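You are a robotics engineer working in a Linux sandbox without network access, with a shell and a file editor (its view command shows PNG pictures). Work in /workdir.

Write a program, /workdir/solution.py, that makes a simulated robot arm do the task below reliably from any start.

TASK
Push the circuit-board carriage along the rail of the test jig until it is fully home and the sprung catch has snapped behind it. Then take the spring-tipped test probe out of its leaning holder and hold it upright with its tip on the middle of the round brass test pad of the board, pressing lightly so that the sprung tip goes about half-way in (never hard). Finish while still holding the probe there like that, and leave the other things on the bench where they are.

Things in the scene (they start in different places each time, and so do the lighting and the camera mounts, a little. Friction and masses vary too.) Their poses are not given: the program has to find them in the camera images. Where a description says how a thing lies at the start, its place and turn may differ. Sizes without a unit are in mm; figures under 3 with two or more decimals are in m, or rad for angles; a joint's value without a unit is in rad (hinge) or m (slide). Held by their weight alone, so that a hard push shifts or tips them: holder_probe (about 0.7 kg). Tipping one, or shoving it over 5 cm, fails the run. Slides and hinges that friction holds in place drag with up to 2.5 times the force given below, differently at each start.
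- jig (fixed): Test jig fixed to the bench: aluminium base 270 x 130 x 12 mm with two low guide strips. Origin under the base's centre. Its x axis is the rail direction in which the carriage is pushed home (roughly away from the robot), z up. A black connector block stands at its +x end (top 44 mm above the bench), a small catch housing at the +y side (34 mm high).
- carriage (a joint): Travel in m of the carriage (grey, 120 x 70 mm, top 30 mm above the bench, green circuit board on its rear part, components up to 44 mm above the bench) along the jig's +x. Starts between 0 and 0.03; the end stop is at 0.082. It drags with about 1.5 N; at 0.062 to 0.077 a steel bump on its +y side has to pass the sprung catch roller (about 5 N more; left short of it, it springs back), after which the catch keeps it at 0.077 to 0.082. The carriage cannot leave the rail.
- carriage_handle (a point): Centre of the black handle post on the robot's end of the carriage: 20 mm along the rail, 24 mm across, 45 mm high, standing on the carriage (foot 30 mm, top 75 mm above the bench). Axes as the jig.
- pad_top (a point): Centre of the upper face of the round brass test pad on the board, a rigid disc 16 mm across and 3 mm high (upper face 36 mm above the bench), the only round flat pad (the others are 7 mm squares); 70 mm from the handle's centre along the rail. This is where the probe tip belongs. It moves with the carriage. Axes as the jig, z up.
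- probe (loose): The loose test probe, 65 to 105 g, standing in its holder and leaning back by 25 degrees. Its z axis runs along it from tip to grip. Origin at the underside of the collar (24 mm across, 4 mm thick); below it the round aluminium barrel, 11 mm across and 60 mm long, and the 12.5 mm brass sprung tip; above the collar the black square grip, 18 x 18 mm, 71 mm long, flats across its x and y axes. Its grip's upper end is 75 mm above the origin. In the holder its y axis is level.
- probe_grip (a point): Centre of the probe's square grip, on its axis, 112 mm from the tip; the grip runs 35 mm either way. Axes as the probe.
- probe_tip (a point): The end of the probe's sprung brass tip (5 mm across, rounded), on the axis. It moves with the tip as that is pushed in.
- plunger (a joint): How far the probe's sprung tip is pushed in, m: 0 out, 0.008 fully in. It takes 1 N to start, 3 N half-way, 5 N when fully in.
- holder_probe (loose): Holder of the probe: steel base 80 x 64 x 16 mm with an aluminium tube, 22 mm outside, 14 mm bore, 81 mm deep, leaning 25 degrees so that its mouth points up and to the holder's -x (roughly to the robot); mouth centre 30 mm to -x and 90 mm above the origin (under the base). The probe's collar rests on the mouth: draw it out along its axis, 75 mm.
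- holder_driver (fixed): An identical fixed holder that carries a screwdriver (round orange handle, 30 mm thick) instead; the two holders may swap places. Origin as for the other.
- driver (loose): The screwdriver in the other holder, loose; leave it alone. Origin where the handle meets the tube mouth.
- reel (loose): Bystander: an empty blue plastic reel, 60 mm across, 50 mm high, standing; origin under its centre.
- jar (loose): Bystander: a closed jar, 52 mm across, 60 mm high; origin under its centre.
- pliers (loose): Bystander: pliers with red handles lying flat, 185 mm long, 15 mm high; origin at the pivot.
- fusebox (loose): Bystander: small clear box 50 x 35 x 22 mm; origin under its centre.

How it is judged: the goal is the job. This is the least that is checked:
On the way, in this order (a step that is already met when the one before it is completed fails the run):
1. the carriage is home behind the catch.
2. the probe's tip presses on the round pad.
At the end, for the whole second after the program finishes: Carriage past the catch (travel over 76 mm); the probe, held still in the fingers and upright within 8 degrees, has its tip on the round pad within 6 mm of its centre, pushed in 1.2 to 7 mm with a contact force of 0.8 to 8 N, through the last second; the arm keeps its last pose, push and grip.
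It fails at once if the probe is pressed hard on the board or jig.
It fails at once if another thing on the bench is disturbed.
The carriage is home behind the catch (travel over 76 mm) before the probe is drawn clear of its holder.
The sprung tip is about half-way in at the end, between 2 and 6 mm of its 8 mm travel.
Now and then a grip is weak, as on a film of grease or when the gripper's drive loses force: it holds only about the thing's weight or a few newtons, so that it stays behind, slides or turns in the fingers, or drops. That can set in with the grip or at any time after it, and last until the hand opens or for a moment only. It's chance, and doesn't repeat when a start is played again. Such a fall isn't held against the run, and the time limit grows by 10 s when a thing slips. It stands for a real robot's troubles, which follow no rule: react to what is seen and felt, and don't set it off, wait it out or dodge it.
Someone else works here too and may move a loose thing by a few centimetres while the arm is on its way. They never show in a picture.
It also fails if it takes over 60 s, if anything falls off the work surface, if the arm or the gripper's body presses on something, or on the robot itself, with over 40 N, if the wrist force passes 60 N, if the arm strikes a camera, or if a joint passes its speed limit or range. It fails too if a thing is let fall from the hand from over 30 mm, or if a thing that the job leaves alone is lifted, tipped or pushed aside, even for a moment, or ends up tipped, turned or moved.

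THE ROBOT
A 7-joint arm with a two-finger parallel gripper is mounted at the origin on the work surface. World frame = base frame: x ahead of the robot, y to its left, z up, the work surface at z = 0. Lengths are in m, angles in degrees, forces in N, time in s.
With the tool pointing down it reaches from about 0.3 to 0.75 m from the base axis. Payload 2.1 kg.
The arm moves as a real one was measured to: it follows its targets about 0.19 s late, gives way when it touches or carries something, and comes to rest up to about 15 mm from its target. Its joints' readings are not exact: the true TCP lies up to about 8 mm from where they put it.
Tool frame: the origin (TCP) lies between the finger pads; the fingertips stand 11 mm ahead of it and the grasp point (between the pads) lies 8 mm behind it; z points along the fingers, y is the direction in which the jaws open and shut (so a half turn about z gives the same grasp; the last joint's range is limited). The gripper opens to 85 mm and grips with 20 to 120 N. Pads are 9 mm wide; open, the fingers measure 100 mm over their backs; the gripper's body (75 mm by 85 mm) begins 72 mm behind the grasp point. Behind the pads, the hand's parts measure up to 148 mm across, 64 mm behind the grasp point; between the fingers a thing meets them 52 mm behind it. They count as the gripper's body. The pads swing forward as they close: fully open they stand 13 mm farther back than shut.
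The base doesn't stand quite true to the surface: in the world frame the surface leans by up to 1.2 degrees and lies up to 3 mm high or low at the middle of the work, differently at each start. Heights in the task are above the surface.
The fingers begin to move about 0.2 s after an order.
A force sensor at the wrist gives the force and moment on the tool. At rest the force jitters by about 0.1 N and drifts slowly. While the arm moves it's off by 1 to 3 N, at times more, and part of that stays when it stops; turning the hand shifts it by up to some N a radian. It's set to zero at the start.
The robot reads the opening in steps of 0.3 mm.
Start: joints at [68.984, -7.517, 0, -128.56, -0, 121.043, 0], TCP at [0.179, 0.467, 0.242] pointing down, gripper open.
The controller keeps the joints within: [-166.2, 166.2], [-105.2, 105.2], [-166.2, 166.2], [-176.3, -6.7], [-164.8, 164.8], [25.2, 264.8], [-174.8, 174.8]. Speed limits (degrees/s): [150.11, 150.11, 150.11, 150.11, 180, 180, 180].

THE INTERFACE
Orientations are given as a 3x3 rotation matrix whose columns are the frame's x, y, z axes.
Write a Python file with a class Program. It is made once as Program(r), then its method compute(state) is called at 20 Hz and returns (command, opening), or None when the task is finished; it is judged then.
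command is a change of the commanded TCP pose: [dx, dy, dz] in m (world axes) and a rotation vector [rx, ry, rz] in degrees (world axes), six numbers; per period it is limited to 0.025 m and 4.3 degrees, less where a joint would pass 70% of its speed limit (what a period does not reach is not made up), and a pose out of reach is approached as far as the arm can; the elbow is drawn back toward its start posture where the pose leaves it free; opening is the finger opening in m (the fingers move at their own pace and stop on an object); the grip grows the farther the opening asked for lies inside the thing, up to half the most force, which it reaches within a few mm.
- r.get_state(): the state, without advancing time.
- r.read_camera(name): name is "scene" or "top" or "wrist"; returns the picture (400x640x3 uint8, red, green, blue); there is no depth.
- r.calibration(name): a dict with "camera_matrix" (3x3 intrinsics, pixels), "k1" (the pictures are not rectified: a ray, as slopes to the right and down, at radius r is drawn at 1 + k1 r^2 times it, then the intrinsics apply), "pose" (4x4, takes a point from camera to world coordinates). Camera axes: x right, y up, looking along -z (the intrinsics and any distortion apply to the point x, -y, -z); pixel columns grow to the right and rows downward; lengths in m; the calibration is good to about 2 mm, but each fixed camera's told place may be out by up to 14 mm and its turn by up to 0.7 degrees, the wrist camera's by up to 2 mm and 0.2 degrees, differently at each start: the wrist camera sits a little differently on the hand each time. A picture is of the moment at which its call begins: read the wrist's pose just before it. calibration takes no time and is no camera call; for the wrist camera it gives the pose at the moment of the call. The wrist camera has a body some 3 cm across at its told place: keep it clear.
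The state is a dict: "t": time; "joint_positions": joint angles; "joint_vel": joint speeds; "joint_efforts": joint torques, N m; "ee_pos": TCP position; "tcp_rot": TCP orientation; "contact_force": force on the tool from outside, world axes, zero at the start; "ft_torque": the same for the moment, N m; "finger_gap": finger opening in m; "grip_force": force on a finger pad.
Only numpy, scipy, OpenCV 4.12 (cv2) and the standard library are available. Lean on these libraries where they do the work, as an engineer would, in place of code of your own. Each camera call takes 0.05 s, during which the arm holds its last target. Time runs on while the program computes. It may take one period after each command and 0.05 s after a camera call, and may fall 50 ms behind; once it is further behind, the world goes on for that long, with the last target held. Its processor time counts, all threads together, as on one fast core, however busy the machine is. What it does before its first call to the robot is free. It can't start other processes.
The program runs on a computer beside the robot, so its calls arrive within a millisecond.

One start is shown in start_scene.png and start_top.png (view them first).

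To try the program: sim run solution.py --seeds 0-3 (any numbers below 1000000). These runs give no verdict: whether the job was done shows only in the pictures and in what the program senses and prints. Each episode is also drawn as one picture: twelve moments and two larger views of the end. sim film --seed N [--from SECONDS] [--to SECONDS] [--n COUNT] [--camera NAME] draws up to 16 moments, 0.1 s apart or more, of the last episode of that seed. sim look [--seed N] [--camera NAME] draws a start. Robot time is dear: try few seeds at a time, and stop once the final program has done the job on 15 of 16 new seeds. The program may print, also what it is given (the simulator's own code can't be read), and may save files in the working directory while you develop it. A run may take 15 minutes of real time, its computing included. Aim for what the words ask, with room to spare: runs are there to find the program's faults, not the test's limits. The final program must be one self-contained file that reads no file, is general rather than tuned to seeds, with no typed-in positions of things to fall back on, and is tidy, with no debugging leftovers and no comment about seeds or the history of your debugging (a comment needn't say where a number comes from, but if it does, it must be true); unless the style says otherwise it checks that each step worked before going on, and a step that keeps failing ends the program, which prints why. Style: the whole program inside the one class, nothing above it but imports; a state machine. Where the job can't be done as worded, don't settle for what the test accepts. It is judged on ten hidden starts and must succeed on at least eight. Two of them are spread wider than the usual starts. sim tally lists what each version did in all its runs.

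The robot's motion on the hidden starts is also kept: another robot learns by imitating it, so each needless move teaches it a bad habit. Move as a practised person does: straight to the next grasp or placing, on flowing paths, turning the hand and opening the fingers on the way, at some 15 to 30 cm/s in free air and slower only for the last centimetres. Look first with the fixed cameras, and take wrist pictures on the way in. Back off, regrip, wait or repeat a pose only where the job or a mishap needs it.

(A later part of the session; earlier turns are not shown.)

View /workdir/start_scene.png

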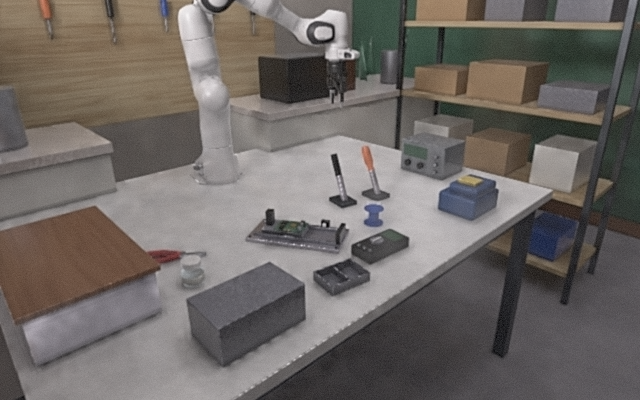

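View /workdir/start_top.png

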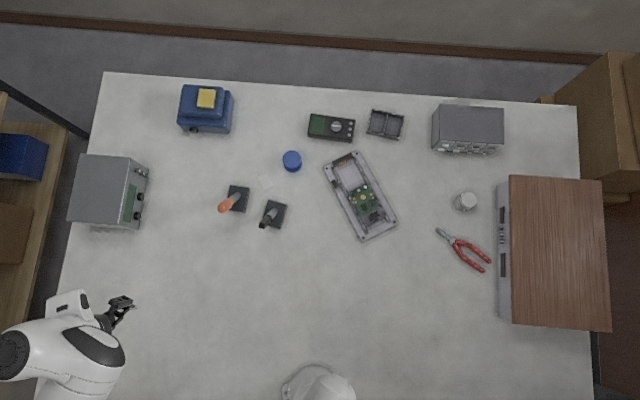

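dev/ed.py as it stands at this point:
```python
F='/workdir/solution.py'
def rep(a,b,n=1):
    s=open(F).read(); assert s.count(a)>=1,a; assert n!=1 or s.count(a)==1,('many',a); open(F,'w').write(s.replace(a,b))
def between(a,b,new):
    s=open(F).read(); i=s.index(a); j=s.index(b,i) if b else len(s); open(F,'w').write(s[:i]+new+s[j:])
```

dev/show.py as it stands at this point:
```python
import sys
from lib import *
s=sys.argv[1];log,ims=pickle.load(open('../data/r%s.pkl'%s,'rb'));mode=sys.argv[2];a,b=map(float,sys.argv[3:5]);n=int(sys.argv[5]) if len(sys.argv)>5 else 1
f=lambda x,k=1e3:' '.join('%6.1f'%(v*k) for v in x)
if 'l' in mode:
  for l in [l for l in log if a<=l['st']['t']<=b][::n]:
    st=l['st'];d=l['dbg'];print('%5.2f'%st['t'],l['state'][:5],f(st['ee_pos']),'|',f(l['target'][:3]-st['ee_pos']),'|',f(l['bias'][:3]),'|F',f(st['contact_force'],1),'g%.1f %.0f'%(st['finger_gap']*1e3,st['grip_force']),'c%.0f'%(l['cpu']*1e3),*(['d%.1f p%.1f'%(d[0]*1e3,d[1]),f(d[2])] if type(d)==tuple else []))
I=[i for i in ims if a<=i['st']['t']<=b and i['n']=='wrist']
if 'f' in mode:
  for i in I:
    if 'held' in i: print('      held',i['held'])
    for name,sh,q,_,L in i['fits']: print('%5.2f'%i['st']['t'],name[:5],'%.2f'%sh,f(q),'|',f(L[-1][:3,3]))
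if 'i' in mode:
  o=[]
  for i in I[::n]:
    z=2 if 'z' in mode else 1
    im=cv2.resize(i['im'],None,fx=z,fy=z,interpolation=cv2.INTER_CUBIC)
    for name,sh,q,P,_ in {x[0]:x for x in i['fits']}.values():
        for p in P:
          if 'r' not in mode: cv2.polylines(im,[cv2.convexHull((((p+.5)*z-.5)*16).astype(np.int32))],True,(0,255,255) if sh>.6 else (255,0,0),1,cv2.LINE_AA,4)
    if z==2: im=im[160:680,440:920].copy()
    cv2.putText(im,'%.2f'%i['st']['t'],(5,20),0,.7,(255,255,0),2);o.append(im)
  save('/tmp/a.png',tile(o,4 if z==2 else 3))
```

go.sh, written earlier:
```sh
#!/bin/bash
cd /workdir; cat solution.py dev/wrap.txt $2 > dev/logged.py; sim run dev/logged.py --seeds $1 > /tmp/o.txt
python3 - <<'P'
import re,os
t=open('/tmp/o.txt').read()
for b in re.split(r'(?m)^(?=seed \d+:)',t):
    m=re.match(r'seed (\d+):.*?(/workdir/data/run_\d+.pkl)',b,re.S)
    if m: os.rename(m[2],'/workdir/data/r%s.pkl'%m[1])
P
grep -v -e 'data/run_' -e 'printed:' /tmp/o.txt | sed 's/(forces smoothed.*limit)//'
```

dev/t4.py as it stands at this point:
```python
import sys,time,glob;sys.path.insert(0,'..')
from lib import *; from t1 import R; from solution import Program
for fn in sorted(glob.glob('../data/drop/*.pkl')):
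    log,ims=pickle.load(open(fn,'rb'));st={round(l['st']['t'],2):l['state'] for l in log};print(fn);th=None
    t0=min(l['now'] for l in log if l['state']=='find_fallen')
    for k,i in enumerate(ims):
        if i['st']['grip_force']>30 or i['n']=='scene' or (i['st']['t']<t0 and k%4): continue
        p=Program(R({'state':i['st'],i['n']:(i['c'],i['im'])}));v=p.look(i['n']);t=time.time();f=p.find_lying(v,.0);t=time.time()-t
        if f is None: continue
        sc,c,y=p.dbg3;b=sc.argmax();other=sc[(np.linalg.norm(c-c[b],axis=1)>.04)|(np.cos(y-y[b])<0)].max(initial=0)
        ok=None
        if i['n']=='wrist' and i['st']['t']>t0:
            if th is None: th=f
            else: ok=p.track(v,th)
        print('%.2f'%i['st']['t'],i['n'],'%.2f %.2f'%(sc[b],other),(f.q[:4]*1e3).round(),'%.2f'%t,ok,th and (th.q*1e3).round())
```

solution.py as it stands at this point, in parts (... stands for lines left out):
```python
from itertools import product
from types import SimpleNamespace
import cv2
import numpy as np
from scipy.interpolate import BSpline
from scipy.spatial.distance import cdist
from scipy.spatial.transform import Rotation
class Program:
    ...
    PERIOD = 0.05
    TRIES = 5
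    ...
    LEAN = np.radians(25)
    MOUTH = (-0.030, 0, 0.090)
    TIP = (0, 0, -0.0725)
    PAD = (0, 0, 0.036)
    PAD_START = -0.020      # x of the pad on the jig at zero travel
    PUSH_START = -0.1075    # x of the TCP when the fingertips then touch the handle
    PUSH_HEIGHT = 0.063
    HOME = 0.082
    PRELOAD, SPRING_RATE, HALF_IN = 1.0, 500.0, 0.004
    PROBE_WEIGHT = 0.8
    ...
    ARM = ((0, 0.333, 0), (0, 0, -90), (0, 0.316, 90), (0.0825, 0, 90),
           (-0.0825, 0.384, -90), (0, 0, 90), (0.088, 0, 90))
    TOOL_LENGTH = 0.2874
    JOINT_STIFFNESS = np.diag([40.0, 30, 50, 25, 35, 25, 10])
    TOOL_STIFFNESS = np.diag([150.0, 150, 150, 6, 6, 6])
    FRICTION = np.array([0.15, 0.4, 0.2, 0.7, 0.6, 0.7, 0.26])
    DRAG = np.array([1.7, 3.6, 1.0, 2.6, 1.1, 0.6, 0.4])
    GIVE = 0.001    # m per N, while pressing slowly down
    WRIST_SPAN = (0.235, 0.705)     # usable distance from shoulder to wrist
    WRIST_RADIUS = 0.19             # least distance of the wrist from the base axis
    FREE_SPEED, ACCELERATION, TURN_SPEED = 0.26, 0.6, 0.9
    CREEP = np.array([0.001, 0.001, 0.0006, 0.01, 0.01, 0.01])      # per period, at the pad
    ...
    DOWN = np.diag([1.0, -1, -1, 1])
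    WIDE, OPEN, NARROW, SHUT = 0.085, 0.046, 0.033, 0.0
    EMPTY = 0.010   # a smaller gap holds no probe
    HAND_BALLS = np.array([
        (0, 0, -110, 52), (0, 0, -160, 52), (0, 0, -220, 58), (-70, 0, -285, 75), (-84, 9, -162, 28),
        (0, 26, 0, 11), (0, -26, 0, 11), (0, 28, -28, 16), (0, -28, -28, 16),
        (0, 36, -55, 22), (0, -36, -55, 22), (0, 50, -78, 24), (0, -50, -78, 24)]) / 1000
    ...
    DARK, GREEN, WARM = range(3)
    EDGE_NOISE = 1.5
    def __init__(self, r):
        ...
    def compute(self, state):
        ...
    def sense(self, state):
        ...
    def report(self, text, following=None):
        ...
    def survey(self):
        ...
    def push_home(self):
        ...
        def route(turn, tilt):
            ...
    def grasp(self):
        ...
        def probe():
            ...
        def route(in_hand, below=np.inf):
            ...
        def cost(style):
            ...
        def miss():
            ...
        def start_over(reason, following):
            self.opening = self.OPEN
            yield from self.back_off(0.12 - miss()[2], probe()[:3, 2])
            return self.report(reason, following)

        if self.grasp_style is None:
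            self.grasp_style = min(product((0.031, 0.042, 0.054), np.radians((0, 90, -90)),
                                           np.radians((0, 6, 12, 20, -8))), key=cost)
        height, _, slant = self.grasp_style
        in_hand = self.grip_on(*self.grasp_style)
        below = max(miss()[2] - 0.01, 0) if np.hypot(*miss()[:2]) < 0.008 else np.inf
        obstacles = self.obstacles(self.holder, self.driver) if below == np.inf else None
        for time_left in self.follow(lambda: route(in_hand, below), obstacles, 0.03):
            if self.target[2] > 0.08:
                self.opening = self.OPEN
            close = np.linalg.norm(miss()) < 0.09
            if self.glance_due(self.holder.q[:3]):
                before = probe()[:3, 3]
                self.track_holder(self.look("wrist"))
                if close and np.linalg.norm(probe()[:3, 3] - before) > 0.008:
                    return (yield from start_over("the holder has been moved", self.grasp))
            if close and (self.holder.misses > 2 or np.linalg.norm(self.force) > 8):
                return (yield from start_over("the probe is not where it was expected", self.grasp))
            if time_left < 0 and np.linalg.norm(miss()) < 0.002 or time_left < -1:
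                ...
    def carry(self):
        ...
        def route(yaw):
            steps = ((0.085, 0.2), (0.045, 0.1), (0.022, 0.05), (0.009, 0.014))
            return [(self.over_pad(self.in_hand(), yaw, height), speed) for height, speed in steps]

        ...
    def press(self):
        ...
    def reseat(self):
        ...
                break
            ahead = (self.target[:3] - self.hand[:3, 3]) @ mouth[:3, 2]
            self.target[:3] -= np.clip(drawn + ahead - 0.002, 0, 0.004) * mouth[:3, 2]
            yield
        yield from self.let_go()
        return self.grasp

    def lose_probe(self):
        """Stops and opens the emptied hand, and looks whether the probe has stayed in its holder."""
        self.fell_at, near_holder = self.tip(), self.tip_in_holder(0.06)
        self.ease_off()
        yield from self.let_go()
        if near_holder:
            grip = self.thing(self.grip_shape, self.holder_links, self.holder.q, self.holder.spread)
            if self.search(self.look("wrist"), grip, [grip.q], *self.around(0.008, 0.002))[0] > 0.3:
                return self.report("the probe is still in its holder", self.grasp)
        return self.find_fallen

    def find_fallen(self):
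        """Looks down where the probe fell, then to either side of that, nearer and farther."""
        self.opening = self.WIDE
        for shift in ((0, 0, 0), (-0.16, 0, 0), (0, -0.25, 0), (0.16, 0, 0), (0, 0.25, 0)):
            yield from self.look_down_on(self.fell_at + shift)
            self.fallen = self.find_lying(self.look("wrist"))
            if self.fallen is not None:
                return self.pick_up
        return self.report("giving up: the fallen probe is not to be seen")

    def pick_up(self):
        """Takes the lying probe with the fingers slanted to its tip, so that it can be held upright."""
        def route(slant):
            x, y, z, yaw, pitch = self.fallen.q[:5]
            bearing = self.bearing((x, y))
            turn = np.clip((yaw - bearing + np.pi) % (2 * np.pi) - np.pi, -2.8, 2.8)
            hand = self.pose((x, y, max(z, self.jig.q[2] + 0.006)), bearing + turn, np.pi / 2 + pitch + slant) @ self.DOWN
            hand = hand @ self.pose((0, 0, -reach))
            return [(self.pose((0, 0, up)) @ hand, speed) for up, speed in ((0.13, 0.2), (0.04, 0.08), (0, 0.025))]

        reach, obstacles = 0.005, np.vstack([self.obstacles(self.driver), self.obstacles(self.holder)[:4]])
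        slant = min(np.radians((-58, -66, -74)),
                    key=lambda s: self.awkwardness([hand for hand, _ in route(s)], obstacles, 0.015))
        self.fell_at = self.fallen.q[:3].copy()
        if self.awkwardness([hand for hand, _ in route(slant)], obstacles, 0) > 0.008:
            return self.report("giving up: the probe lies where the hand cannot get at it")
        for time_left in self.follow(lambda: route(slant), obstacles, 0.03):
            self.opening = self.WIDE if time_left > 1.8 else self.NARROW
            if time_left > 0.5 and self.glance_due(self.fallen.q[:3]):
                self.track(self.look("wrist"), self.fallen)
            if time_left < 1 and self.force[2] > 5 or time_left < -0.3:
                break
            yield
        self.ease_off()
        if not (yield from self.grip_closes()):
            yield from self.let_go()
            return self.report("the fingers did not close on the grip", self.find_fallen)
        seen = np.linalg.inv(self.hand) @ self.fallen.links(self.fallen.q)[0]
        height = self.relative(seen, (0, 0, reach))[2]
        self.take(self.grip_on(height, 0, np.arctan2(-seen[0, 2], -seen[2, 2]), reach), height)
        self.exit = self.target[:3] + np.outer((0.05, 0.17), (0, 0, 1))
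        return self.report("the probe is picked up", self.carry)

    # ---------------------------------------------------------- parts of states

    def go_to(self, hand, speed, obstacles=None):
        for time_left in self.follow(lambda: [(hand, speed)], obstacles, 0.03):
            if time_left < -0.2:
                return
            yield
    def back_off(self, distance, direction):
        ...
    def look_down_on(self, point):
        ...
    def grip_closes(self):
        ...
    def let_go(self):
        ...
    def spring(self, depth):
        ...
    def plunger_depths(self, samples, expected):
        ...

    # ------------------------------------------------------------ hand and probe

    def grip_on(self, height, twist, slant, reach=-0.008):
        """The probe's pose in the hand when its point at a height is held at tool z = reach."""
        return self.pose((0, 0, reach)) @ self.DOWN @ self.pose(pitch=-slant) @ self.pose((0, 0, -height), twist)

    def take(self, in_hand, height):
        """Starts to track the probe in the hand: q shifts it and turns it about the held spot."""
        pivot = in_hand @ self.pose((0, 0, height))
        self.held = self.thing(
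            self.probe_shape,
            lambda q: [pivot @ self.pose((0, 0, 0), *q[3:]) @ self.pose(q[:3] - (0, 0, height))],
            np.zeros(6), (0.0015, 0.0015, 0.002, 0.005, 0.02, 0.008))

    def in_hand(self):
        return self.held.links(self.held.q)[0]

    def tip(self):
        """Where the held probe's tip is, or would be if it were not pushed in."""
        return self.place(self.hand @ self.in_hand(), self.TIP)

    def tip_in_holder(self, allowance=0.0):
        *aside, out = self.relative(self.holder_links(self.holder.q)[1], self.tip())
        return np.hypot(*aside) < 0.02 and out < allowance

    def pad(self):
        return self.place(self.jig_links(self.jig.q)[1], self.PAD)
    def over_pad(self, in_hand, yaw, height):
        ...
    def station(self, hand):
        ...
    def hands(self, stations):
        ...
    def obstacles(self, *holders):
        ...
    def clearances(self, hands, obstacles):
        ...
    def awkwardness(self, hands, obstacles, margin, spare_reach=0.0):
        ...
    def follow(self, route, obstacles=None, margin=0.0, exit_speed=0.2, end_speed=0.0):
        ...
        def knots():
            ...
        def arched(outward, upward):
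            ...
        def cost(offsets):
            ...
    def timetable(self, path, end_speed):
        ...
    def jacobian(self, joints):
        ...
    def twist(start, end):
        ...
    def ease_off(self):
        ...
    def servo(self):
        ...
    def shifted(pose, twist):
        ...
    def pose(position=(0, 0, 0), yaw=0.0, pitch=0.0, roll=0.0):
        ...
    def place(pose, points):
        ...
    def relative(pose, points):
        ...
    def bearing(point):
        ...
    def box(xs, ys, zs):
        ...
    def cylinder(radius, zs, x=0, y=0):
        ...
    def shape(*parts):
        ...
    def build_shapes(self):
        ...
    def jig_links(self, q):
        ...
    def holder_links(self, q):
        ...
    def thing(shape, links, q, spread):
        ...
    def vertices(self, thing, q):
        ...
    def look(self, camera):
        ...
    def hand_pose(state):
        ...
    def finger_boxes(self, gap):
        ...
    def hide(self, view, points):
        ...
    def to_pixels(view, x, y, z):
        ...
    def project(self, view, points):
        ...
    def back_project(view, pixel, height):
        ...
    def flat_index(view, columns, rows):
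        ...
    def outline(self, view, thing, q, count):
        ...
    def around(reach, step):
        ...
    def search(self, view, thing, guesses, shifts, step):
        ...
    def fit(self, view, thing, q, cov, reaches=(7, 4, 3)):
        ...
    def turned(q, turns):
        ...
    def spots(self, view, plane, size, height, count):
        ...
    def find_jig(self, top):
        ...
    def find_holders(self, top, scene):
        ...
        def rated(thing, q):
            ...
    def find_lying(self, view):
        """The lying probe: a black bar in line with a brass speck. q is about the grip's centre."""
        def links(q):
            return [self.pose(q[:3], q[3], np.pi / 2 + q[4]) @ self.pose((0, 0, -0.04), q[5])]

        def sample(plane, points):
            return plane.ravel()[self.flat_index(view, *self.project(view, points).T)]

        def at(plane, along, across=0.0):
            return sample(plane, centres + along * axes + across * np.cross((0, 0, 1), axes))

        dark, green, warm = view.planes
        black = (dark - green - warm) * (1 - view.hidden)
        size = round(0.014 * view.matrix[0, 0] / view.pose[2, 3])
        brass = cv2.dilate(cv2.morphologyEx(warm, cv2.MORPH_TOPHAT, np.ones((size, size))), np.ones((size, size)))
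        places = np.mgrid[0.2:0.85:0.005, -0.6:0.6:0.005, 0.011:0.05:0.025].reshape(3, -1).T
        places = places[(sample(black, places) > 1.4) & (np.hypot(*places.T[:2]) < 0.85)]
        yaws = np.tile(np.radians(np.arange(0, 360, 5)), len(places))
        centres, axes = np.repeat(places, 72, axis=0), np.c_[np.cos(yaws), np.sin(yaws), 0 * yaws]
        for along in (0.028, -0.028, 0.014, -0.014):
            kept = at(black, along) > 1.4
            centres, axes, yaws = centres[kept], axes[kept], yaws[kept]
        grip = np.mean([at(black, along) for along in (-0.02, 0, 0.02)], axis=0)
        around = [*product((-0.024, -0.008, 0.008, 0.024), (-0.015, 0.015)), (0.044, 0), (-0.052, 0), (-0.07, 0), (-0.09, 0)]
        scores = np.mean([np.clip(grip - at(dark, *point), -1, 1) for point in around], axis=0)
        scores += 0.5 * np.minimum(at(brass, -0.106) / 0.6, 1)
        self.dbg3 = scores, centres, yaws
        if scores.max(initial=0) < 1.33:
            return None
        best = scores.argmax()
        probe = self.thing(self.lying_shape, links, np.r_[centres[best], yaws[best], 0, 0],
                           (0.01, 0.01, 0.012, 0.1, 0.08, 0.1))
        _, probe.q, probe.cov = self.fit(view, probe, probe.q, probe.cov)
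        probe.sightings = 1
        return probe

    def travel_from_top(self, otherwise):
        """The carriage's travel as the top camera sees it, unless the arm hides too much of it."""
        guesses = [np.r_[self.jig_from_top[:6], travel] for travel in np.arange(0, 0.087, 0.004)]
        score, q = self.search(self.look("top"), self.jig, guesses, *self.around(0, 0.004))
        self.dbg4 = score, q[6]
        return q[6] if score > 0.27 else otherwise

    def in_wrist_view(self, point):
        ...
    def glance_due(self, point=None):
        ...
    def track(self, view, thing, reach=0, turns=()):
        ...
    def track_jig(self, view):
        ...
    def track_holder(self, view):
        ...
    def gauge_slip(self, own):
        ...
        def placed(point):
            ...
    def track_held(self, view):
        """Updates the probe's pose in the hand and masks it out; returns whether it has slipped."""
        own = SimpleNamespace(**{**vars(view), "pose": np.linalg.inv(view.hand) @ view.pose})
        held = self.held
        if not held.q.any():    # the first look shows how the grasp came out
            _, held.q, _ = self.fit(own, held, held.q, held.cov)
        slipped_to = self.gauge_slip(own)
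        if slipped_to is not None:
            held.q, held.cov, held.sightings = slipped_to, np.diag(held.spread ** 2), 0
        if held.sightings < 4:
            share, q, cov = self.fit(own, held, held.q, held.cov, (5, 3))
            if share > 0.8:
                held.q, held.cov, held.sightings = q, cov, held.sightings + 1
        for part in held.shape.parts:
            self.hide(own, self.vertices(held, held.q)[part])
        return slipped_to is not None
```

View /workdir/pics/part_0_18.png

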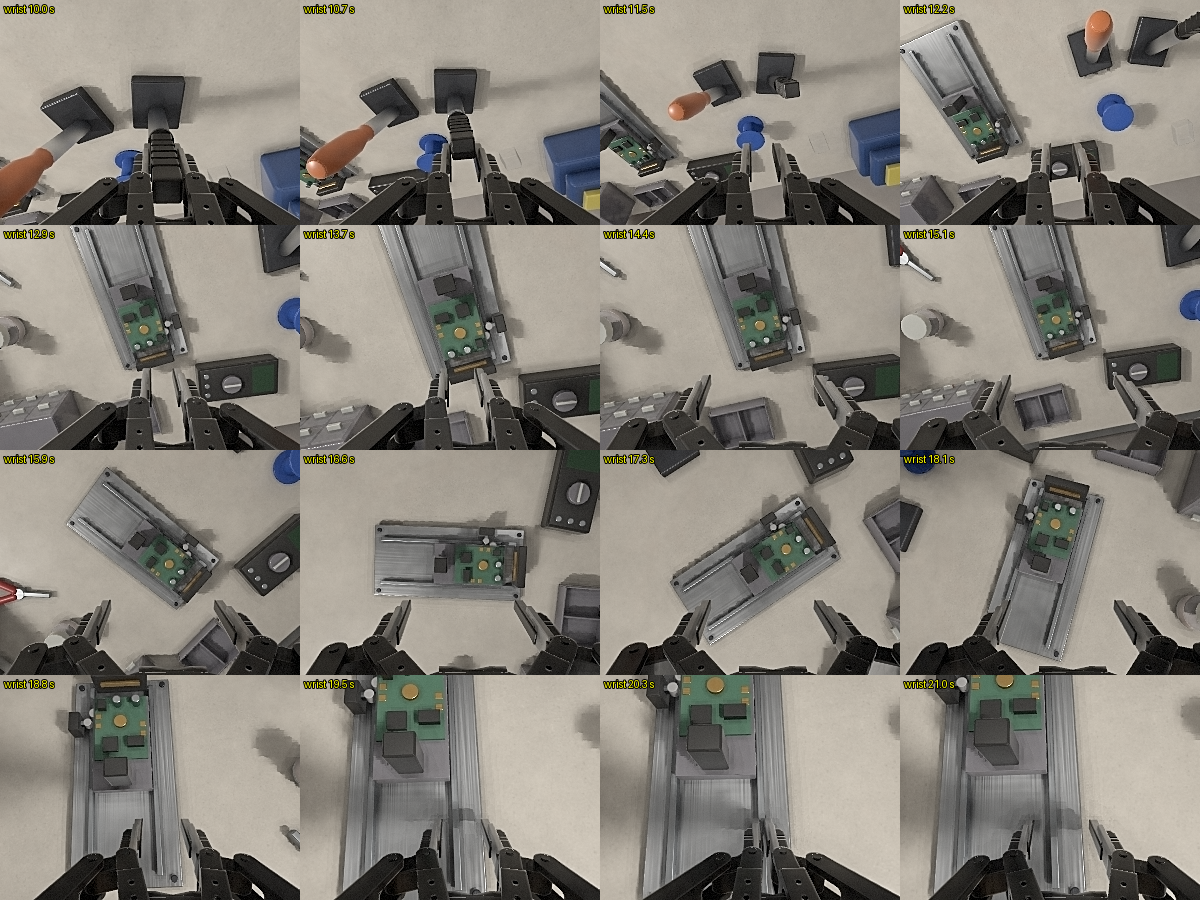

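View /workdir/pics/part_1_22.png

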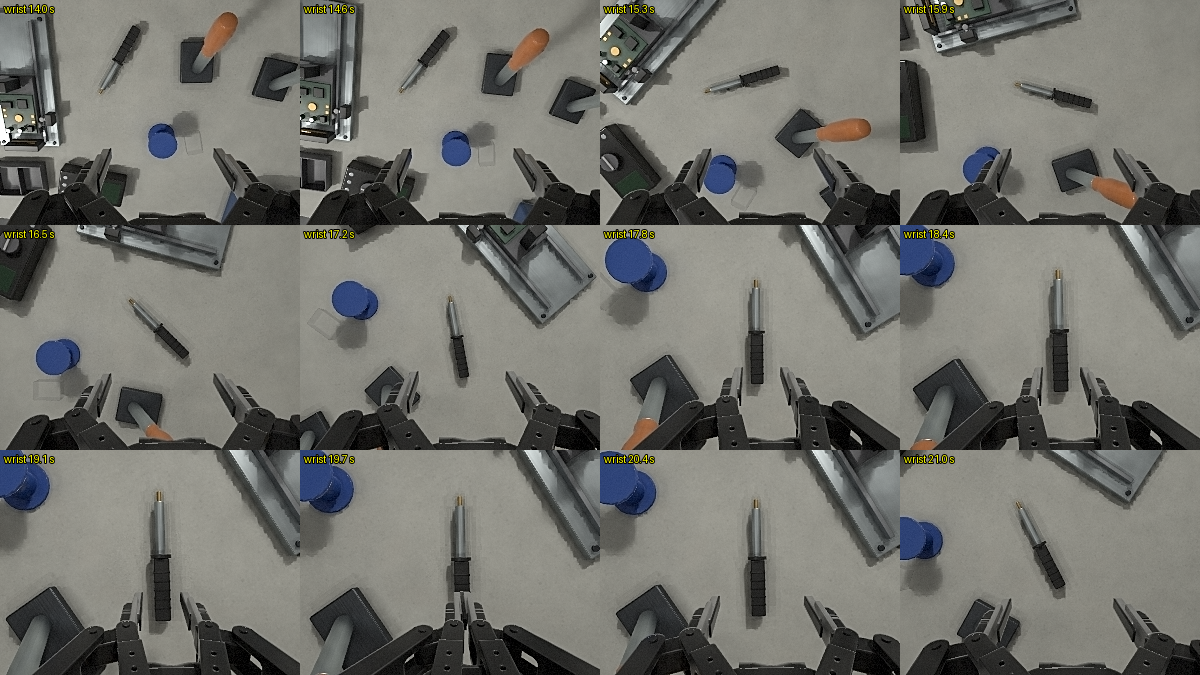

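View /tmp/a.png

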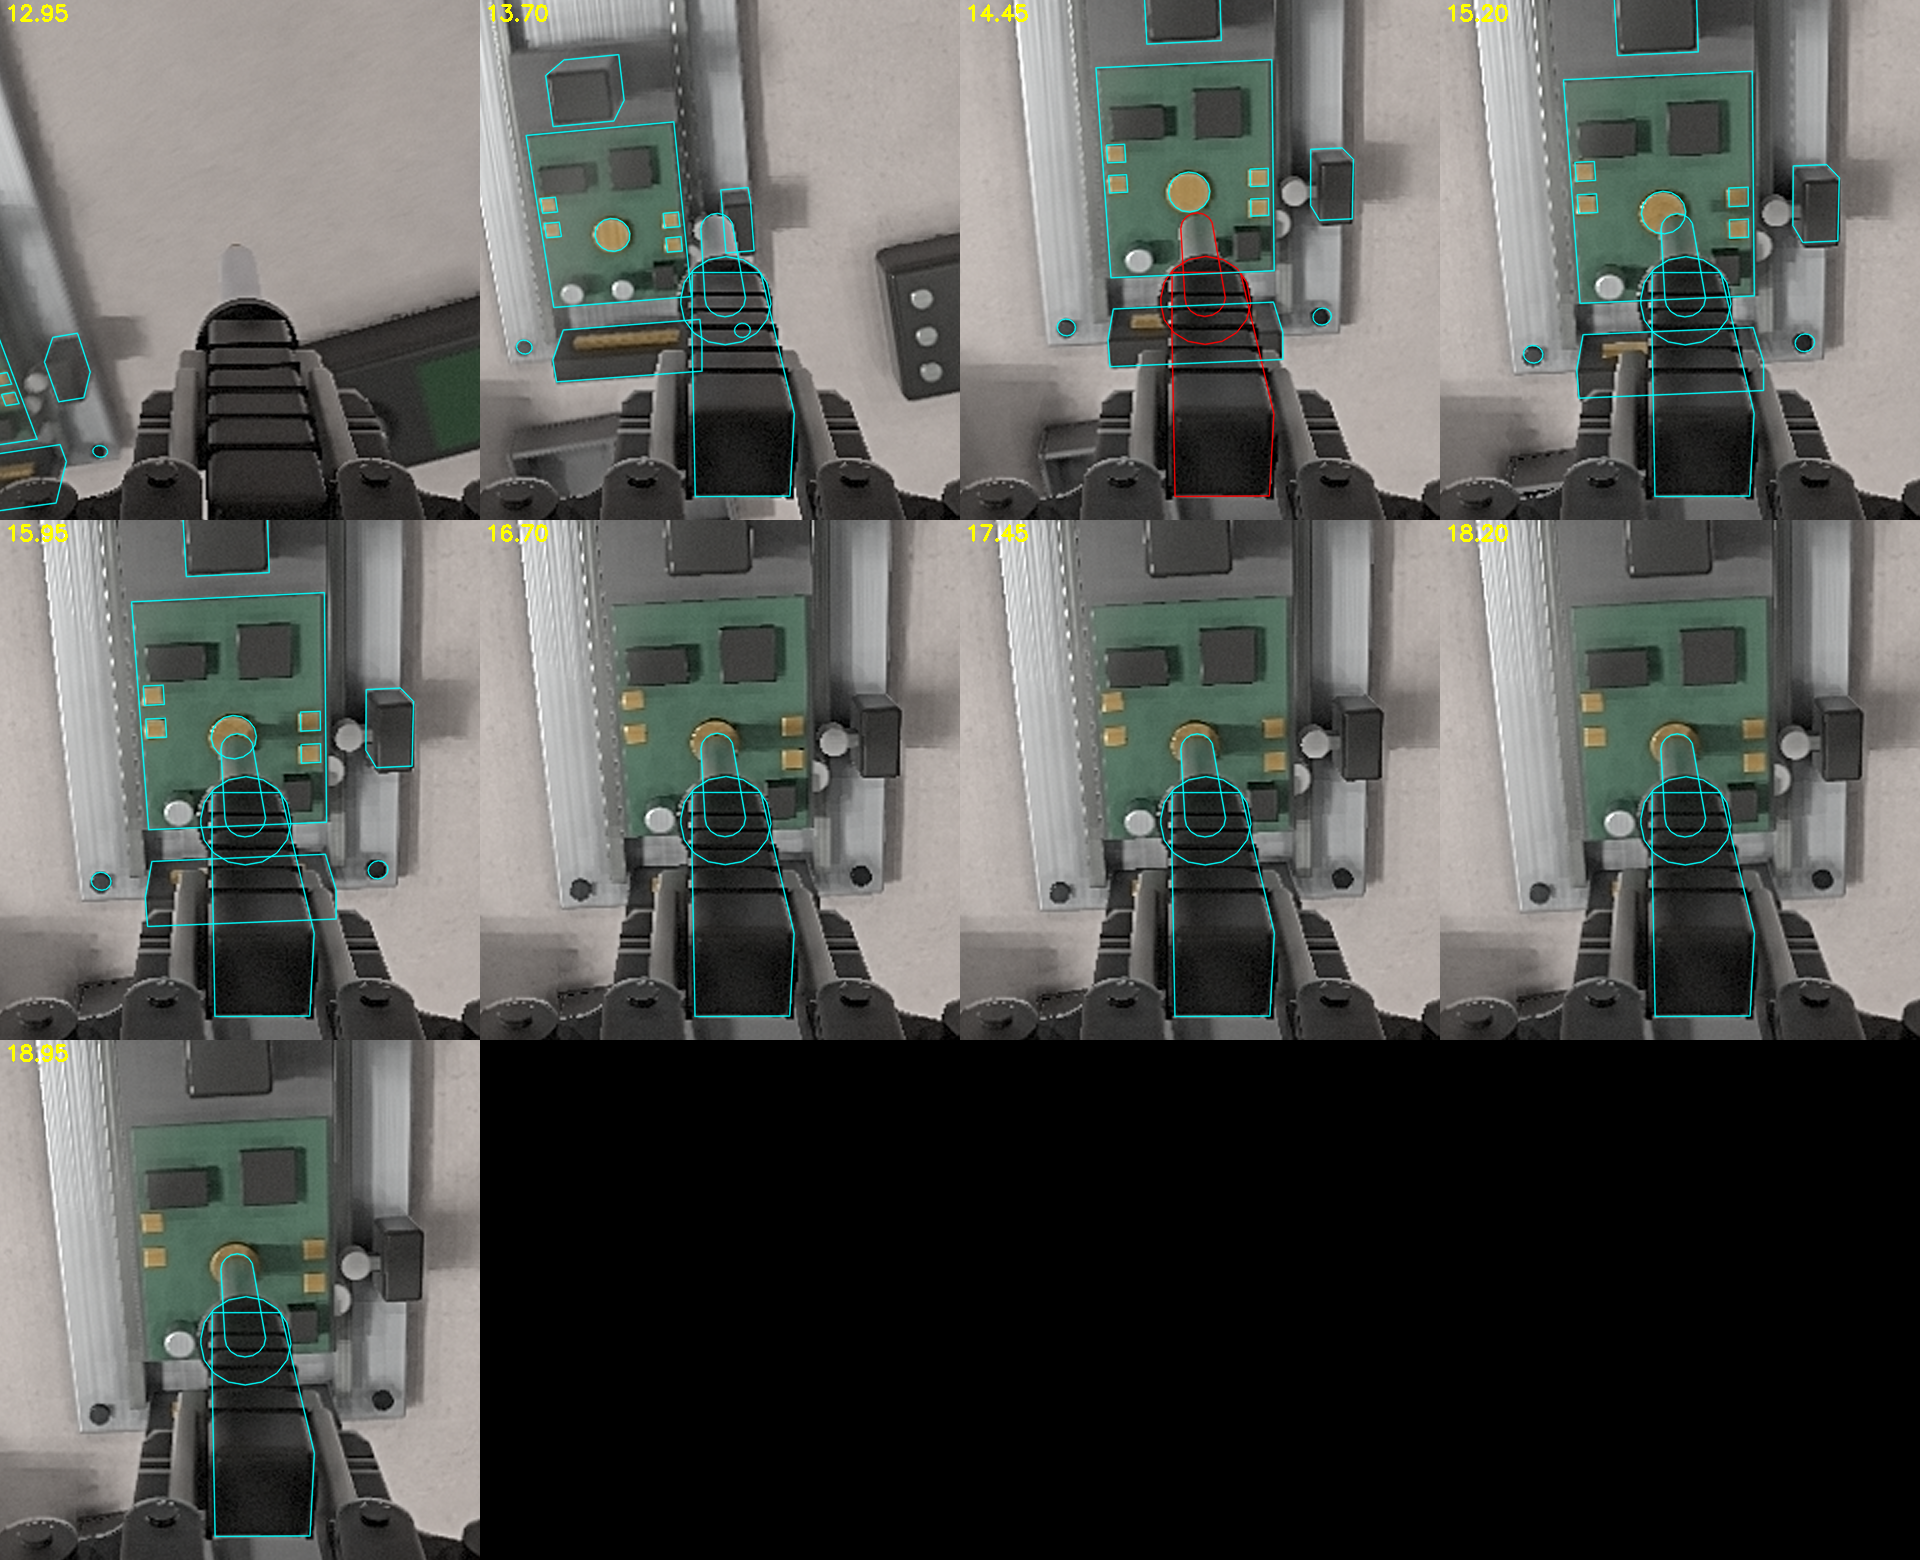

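```bash
cd /workdir/dev; python3 - <<'E'
from ed import *
between("    def lose_probe(","    def pick_up(",'''    def lose_probe(self):
        """Stops and opens the emptied hand, and looks whether the probe has stayed in its holder."""
        self.fell_at = self.tip()
        self.ease_off()
        yield from self.let_go()
        if self.probe_in_holder(self.look("wrist")):
            return self.report("the probe is still in its holder", self.grasp)
        return self.find_fallen

    def find_fallen(self):
        """Looks down where the probe was lost, then at its holder and at places round about."""
        self.opening = self.WIDE
        round_about = self.fell_at + ((-0.16, 0, 0), (0, -0.25, 0), (0.16, 0, 0))
        for place in (self.fell_at, self.holder.q[:3] - (0.06, 0, 0), *round_about):
            yield from self.look_down_on(place)
            view = self.look("wrist")
            if self.probe_in_holder(view):
                return self.report("the probe is in its holder", self.grasp)
            self.fallen = self.find_lying(view)
            if self.fallen is not None:
                return self.pick_up
        return self.report("giving up: the fallen probe is not to be seen")

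''')
between("            hand = self.pose((x, y, max(z","    # ---------------------------------------------------------- parts",'''            hand = self.pose((x, y, z), bearing + turn, np.pi / 2 + pitch + slant) @ self.DOWN
            steps = ((0.13, 0.2), (0.045, 0.09), (0.015, 0.03), (-0.014, 0.02))
            return [(self.pose((0, 0, up)) @ hand, speed) for up, speed in steps]

        def cost(slant, margin=0.015):
            return self.awkwardness([hand for hand, _ in route(slant)[:-1]], obstacles, margin)

        obstacles = np.vstack([self.obstacles(self.driver), self.obstacles(self.holder)[:4]])
        slant = min(np.radians((-58, -66, -74)), key=cost)
        if cost(slant, 0) > 0.008:
            return self.report("giving up: the probe lies where the hand cannot get at it")
        self.fell_at, zero = self.fallen.q[:3].copy(), 0.0
        for time_left in self.follow(lambda: route(slant), obstacles, 0.03):
            above = self.hand[2, 3] - self.fallen.q[2]
            self.opening = self.WIDE if above > 0.15 else self.NARROW
            if above > 0.03:
                zero += 0.2 * (self.force[2] - zero)
                if self.glance_due(self.fallen.q[:3]):
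                    self.track(self.look("wrist"), self.fallen)
            if self.force[2] - zero > (3 if above < 0.03 else 7) or time_left < -0.2:
                break       # the fingertips have met what the probe lies on
            yield
        self.ease_off()
        self.target[2] += 0.002
        if not (yield from self.grip_closes()):
            yield from self.let_go()
            return self.report("the fingers did not close on the grip", self.find_fallen)
        seen = np.linalg.inv(self.hand) @ self.fallen.links(self.fallen.q)[0]
        height = -seen[0, 3] / seen[0, 2]
        reach = self.place(seen, (0, 0, height))[2]
        self.take(self.grip_on(height, 0, np.arctan2(-seen[0, 2], -seen[2, 2]), reach), height, doubt=3)
        self.exit = self.target[:3] + np.outer((0.05, 0.17), (0, 0, 1))
        return self.report("the probe is picked up", self.carry)

''')
rep("def take(self, in_hand, height):","def take(self, in_hand, height, doubt=1):")
rep("np.zeros(6), (0.0015, 0.0015, 0.002, 0.005, 0.02, 0.008))","np.zeros(6), (0.0015 * doubt, 0.0015, 0.002 * doubt, 0.005, 0.02 * doubt, 0.008))\n        self.held.unsure = doubt > 1")
rep("held.q, held.cov, held.sightings = slipped_to, np.diag(held.spread ** 2), 0","held.q, held.cov, held.sightings, held.unsure = slipped_to, np.diag(held.spread ** 2), 0, True")
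rep("            return [(self.over_pad(self.in_hand(), yaw, height), speed) for height, speed in steps]","            extra = 0.008 * self.held.unsure\n            return [(self.over_pad(self.in_hand(), yaw, height + extra), speed) for height, speed in steps]")
rep("def tip_in_holder(self, allowance=0.0)","def tip_in_holder(self)");rep("out < allowance","out < 0")
rep("time_left < 0 and np.linalg.norm(miss()) < 0.002 or time_left < -1:","time_left < 0 and abs(miss()).max() < 0.0025 or time_left < -1:")
between("        around = [*product((-0.024","    def travel_from_top",'''        paler = (product((-0.024, -0.008, 0.008, 0.024), (-0.015, 0.015)),      # beside the grip
                 ((0.044, 0), (0.05, 0)), ((-0.052, 0), (-0.07, 0), (-0.09, 0)))    # past its two ends
        scores = sum(np.mean([np.clip(grip - at(dark, *point), -1, 1) for point in points], axis=0)
                     for points in paler) + 1.5 * np.minimum(at(brass, -0.106) / 0.6, 1)
        probe = self.thing(self.lying_shape, links, np.zeros(6), (0.01, 0.01, 0.012, 0.1, 0.08, 0.1))
        fits = [self.fit(view, probe, np.r_[centres[k], yaws[k], 0, 0], probe.cov)
                for k in np.argsort(-scores)[:12] if scores[k] > 3.8]
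        share, probe.q, probe.cov = max(fits, key=lambda f: f[0], default=(0, None, None))
        self.dbg3 = scores.max(initial=0), share
        probe.sightings = 1
        return probe if share > 0.65 else None

    def probe_in_holder(self, view):
        """Whether a wrist picture shows the probe's grip standing in its holder."""
        grip = self.thing(self.grip_shape, self.holder_links, self.holder.q, self.holder.spread)
        score = self.search(view, grip, [grip.q], *self.around(0.008, 0.002))[0]
        self.dbg5 = score
        return score > 0.4

''')
E
python3 - <<'E'
s=open('wrap.txt').read()
s=s.replace("def take(s,h,x):","def take(s,h,x,**k):").replace("super().take(h,x)","super().take(h,x,**k)")
s=s.replace("pickle.dump((s.log,s.r.ims),open(fn,'wb'))","pickle.dump((s.log,s.r.ims if len(s.r.ims)<78 else s.r.ims[:2]+s.r.ims[16:88]),open(fn,'wb'))")
s=s.replace("        if t.startswith('done')","        if 'holder' in t: t+=' %s'%getattr(s,'dbg5','')\n        if t.startswith('done')")
open('wrap.txt','w').write(s)
s=open('t4.py').read()
s=s[:s.index("        if f is None")].replace("find_lying(v,.0)","find_lying(v)").replace("i['n']=='scene'","i['n']!='wrist'").replace("k%4","k%2")+"        print('%.1f'%i['st']['t'],'%.2f %.2f'%p.dbg3,f and (f.q[:4]*1e3).round(),end=' | ')\n"
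open('t4.py','w').write(s)
E
python3 t4.py
cat > hA.txt <<'E'
    def hook(s,o):
        if o is not None and s.held is not None and s.entries['grasp']==1 and .0>s.relative(s.holder_links(s.holder.q)[1],s.place(s.hand@s.held.links(np.zeros(6))[0],s.TIP))[2]>-.065: return o[0],.0182
        return o
E
./go.sh 18 dev/hA.txt; python3 show.py 18 lf 9.8 14 3 | cut -c1-170
```

```text
../data/drop/r15.pkl
2.1 3.53 0.00 None | 2.6 4.08 0.53 None | 3.1 3.30 0.00 None | 7.1 4.04 0.55 None | 7.6 4.08 0.54 None | 8.1 3.95 0.63 None | 8.6 4.15 0.53 None | 12.3 4.06 0.68 [ 423. -122.    4. 2489.] | 14.0 4.50 0.93 [ 425. -129.   28. 4047.] | 14.5 4.50 0.99 [ 425. -128.   28. 4045.] | 14.7 4.50 0.91 [ 423. -127.   28. 4040.] | 15.0 4.50 0.93 [ 423. -127.   28. 4036.] | 15.2 4.50 0.89 [ 422. -128.   25. 4040.] | 15.5 4.50 0.94 [ 422. -127.   27. 4034.] | 15.7 4.50 0.95 [ 422. -127.   25. 4033.] | 16.0 4.50 0.96 [ 422. -127.   27. 4035.] | 16.2 4.50 0.95 [ 421. -127.   26. 4035.] | 16.5 4.47 0.96 [ 421. -126.   27. 4035.] | 16.7 4.48 0.95 [ 421. -126.   27. 4036.] | 17.0 4.35 0.97 [ 421. -125.   25. 4043.] | 17.2 4.36 0.98 [ 421. -125.   25. 4051.] | 17.5 4.48 1.00 [ 422. -124.   25. 4052.] | 17.7 4.46 0.98 [ 422. -124.   26. 4051.] | ../data/drop/r16.pkl
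2.8 4.28 0.65 [ 451.  239.   -5. 4562.] | 3.2 3.62 0.00 None | 3.8 4.17 0.52 None | 8.1 3.92 0.50 None | 8.6 3.93 0.35 None | 9.1 3.86 0.22 None | 9.6 3.28 0.00 None | 10.1 3.05 0.00 None | 15.7 4.43 0.88 [ 569. -236.   37. 4152.] | 17.7 4.48 0.95 [ 570. -238.   36. 4154.] | 19.9 4.45 0.89 [ 571. -237.   37. 4156.] | 20.3 4.43 0.89 [ 571. -237.   37. 4156.] | 20.5 4.45 0.90 [ 571. -238.   37. 4157.] | 20.8 4.48 0.88 [ 571. -237.   38. 4160.] | 21.0 4.47 0.89 [ 571. -238.   37. 4159.] | 21.3 4.45 0.92 [ 571. -238.   37. 4157.] | 21.5 3.91 0.41 None | 21.8 4.03 0.36 None | 22.0 4.04 0.39 None | 22.3 4.08 0.59 None | 22.5 3.88 0.81 [ 567. -238.   38. 4151.] | 22.8 4.27 0.79 [ 566. -238.   24. 4152.] | 23.0 4.28 0.81 [ 566. -237.   37. 4151.] | 23.3 4.25 0.77 [ 566. -236.   37. 4153.] | 23.5 4.27 0.81 [ 566. -236.   37. 4153.] | 27.4 4.37 0.91 [ 571. -237.   35. 4167.] | 29.7 4.35 0.79 [ 393. -571.   -4.   33.] | seed 18: ran (21.24 s, 0.29 s of it while the program computed)
  peaks : {'wrist_N': 19.49, 'joint_speed': 0.54}
      5.7 s: the carriage is at its end stop
      take [ 0.  0. 23.] [ 0.  0. -1.] [0.031 0.    0.   ] (0.4353863596916199, 0.08) J [  22.   12.    4. -130.  -48.  153.   88.]
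      9.9 s: the probe is gripped
     11.1 s: the probe has slipped out of the fingers
     11.6 s: the probe is still in its holder 0.752234160900116
      take [ 0.  0. 23.] [ 0.  0. -1.] [0.031 0.    0.   ] (0.4356043338775635, 0.08) J [  28.   13.   -2. -129.  -45.  154.   86.]
     13.5 s: the probe is gripped
     19.9 s: done: tip 3.7 mm in, 2.8 N, 0.3 mm from the pad's centre, lean 0.0 deg, carriage at 81 mm | vision 4.6 [ 0.3  1.3  1.   1.9  6.8 -5.2]
seed 18 drawn, picture: /workdir/pics/film_52_18.png
1 run
 9.84 grasp  560.9  233.3  118.0 |   -1.3   -0.1    0.3 |    0.7    3.1    4.2 |F    0.7    0.3   -0.3 g16.6 58 c0
10.04 carry  560.9  233.3  117.9 |   -6.3    1.6   11.0 |    0.1    3.1    4.4 |F    0.5   -0.4    0.0 g16.6 58 c0
10.24 carry  557.7  234.9  126.0 |  -12.3    3.2   22.6 |   -0.5    2.8    4.3 |F    0.7   -0.6   -1.4 g16.6 58 c0
10.39 carry  551.3  237.2  140.3 |  -12.8    3.3   23.1 |   -0.9    2.7    4.1 |F   -0.9   -0.5   -0.9 g16.6 58 c28
10.59 carry  541.2  240.8  163.9 |  -11.9    3.0   19.3 |   -1.4    2.6    3.9 |F    0.5    0.6   -0.9 g18.3 1 c0
10.79 carry  531.5  244.9  186.4 |  -11.4    2.2   16.4 |   -2.1    2.4    3.6 |F    0.4   -0.4    0.5 g18.3 0 c0
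10.99 carry  521.5  247.7  206.3 |   -3.8   -9.3   16.7 |   -2.7    2.2    3.1 |F    0.8   -0.1   -1.0 g18.3 0 c2
11.14 lose_  515.8  247.0  219.9 |    1.6    1.3   -4.3 |    0.2    0.2   -0.5 |F    0.3    1.1   -0.7 g0.3 0 c1
11.29 lose_  517.9  239.8  230.1 |   -0.5    8.6  -14.4 |    0.5    2.6   -5.1 |F    1.5   -1.1    2.2 g0.0 0 c1
11.44 lose_  516.3  242.5  218.5 |    1.1    5.9   -2.8 |    0.5    5.5   -8.1 |F    0.0   -0.1    1.1 g20.9 0 c2
11.59 grasp  513.3  249.9  205.9 |    4.4   -1.6    9.0 |    2.3    5.4   -4.2 |F    0.5    1.3   -0.1 g43.5 0 c12
11.79 grasp  515.6  250.6  207.3 |    5.3   -3.6   -3.0 |    3.4    4.7   -0.9 |F    0.6    0.3   -0.0 g46.1 0 c1
11.99 grasp  521.0  250.0  204.6 |    7.1   -5.2  -17.5 |    3.5    3.4   -0.4 |F    0.9    0.2    0.9 g46.1 0 c0
12.19 grasp  527.7  246.6  185.9 |   11.1   -5.2  -20.8 |    3.7    2.7   -0.3 |F    0.8    0.1   -0.3 g46.1 0 c1
12.34 grasp  535.7  244.2  169.6 |    9.7   -5.0  -18.4 |    3.8    2.3   -0.1 |F   -0.4   -0.1   -0.4 g46.1 0 c20
12.54 grasp  545.9  240.0  147.8 |    6.1   -3.0  -11.4 |    3.8    2.0    0.4 |F   -0.4   -0.7   -1.7 g46.1 0 c0
12.74 grasp  553.5  237.1  132.9 |    3.4   -1.8   -7.2 |    3.4    1.9    1.4 |F   -0.1   -0.5   -1.2 g46.1 0 c2
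12.94 grasp  558.5  234.8  123.7 |    1.8   -0.7   -5.1 |    2.9    1.9    2.2 |F   -0.1    0.1    0.1 g46.1 0 c0
13.09 grasp  560.9  233.3  118.8 |   -0.4    0.7   -0.7 |    2.2    2.4    3.0 |F    0.2    0.1    0.1 g46.1 0 c18
13.29 grasp  561.9  232.8  116.2 |   -1.4    1.2    1.9 |    1.7    2.9    3.6 |F    0.4   -0.5    0.0 g40.2 0 c0
13.44 grasp  562.1  234.1  116.9 |   -1.6   -0.1    1.2 |    1.2    3.0    4.2 |F   -2.2   -1.7    6.0 g17.9 26 c0
13.64 carry  562.5  234.3  117.4 |   -4.7    0.6    6.8 |    0.2    2.8    4.5 |F    0.0   -0.4   -0.2 g16.9 56 c1
13.79 carry  561.9  234.5  118.9 |  -10.9    2.9   19.7 |   -0.6    2.6    4.5 |F    0.5   -0.4   -1.9 g16.9 57 c26
13.99 carry  555.2  237.3  135.7 |  -13.3    3.4   22.7 |   -1.1    2.5    4.3 |F    0.2   -0.4   -1.5 g16.9 57 c0
      held (False, (np.float64(4.594692693755382), np.float64(4.594692693755382)), array([ 0.0006,  0.0014,  0.0007,  0.0002, -0.0031,  0.0006]))
 9.89 probe 0.55    0.6    1.4    0.7    0.2   -3.1    0.6 |    0.7   -1.4   22.3
 9.89 probe 0.54    0.5    1.5    0.8    0.5   -4.8    0.2 |    0.7   -1.5   22.2
      held (False, (np.float64(4.62891279320454), np.float64(4.62891279320454)), array([ 0.0006,  0.0014,  0.0007,  0.0002, -0.0031,  0.0006]))
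10.14 probe 0.58    0.5    1.5    0.7    0.4   -5.1    0.6 |    0.7   -1.5   22.3
      held (False, (np.float64(4.473512010380977), np.float64(4.473512010380977)), array([ 0.0006,  0.0014,  0.0007,  0.0002, -0.0031,  0.0006]))
10.39 probe 0.67    0.7    1.4    0.8    0.3   -8.5   -2.2 |    0.9   -1.3   22.2
      held (False, (np.float64(2.3322962109682313), np.float64(1.8546878477609055)), array([ 0.0006,  0.0014,  0.0007,  0.0002, -0.0031,  0.0006]))
10.64 probe 0.67   -0.7    1.4    0.3    0.3   13.8   -0.4 |   -1.1   -1.4   22.7
      held (False, (np.float64(0.7102718266844827), np.float64(0.0)), array([ 0.0006,  0.0014,  0.0007,  0.0002, -0.0031,  0.0006]))
10.89 probe 0.26    0.8   -0.9    0.7    0.2   -2.2   -3.9 |    0.9    1.0   22.3
11.84 holde 0.92  597.6  220.8    7.7 -366.1   12.9    7.9  -36.5    3.9 |  570.4  230.4   98.1
12.09 holde 0.88  597.8  220.5    6.9 -368.2   12.8    7.8  -36.6    3.7 |  570.6  230.3   97.3
12.34 holde 0.90  597.3  220.8    6.7 -369.4   13.1    8.0  -36.1    3.6 |  570.2  230.5   97.1
12.59 holde 0.84  597.3  220.9    6.9 -370.0   13.8    8.6  -35.7    3.4 |  570.2  230.6   97.3
12.84 holde 0.81  597.1  220.9    7.1 -370.5   14.6    9.4  -35.2    3.4 |  570.1  230.5   97.6
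      held (False, (np.float64(4.457513351538226), np.float64(4.457513351538226)), array([0.0004, 0.0011, 0.0012, 0.0003, 0.005 , 0.0001]))
13.54 probe 0.57    0.4    1.1    1.2    0.3    5.0    0.1 |    0.2   -1.1   21.8
13.54 probe 0.57    0.3    1.2    1.3    0.7    4.3   -0.6 |    0.2   -1.2   21.7
      held (False, (np.float64(4.4521810604119745), np.float64(4.4521810604119745)), array([0.0004, 0.0011, 0.0012, 0.0003, 0.005 , 0.0001]))
13.79 probe 0.55    0.3    1.2    1.3    0.7    3.4   -0.6 |    0.2   -1.2   21.7
```

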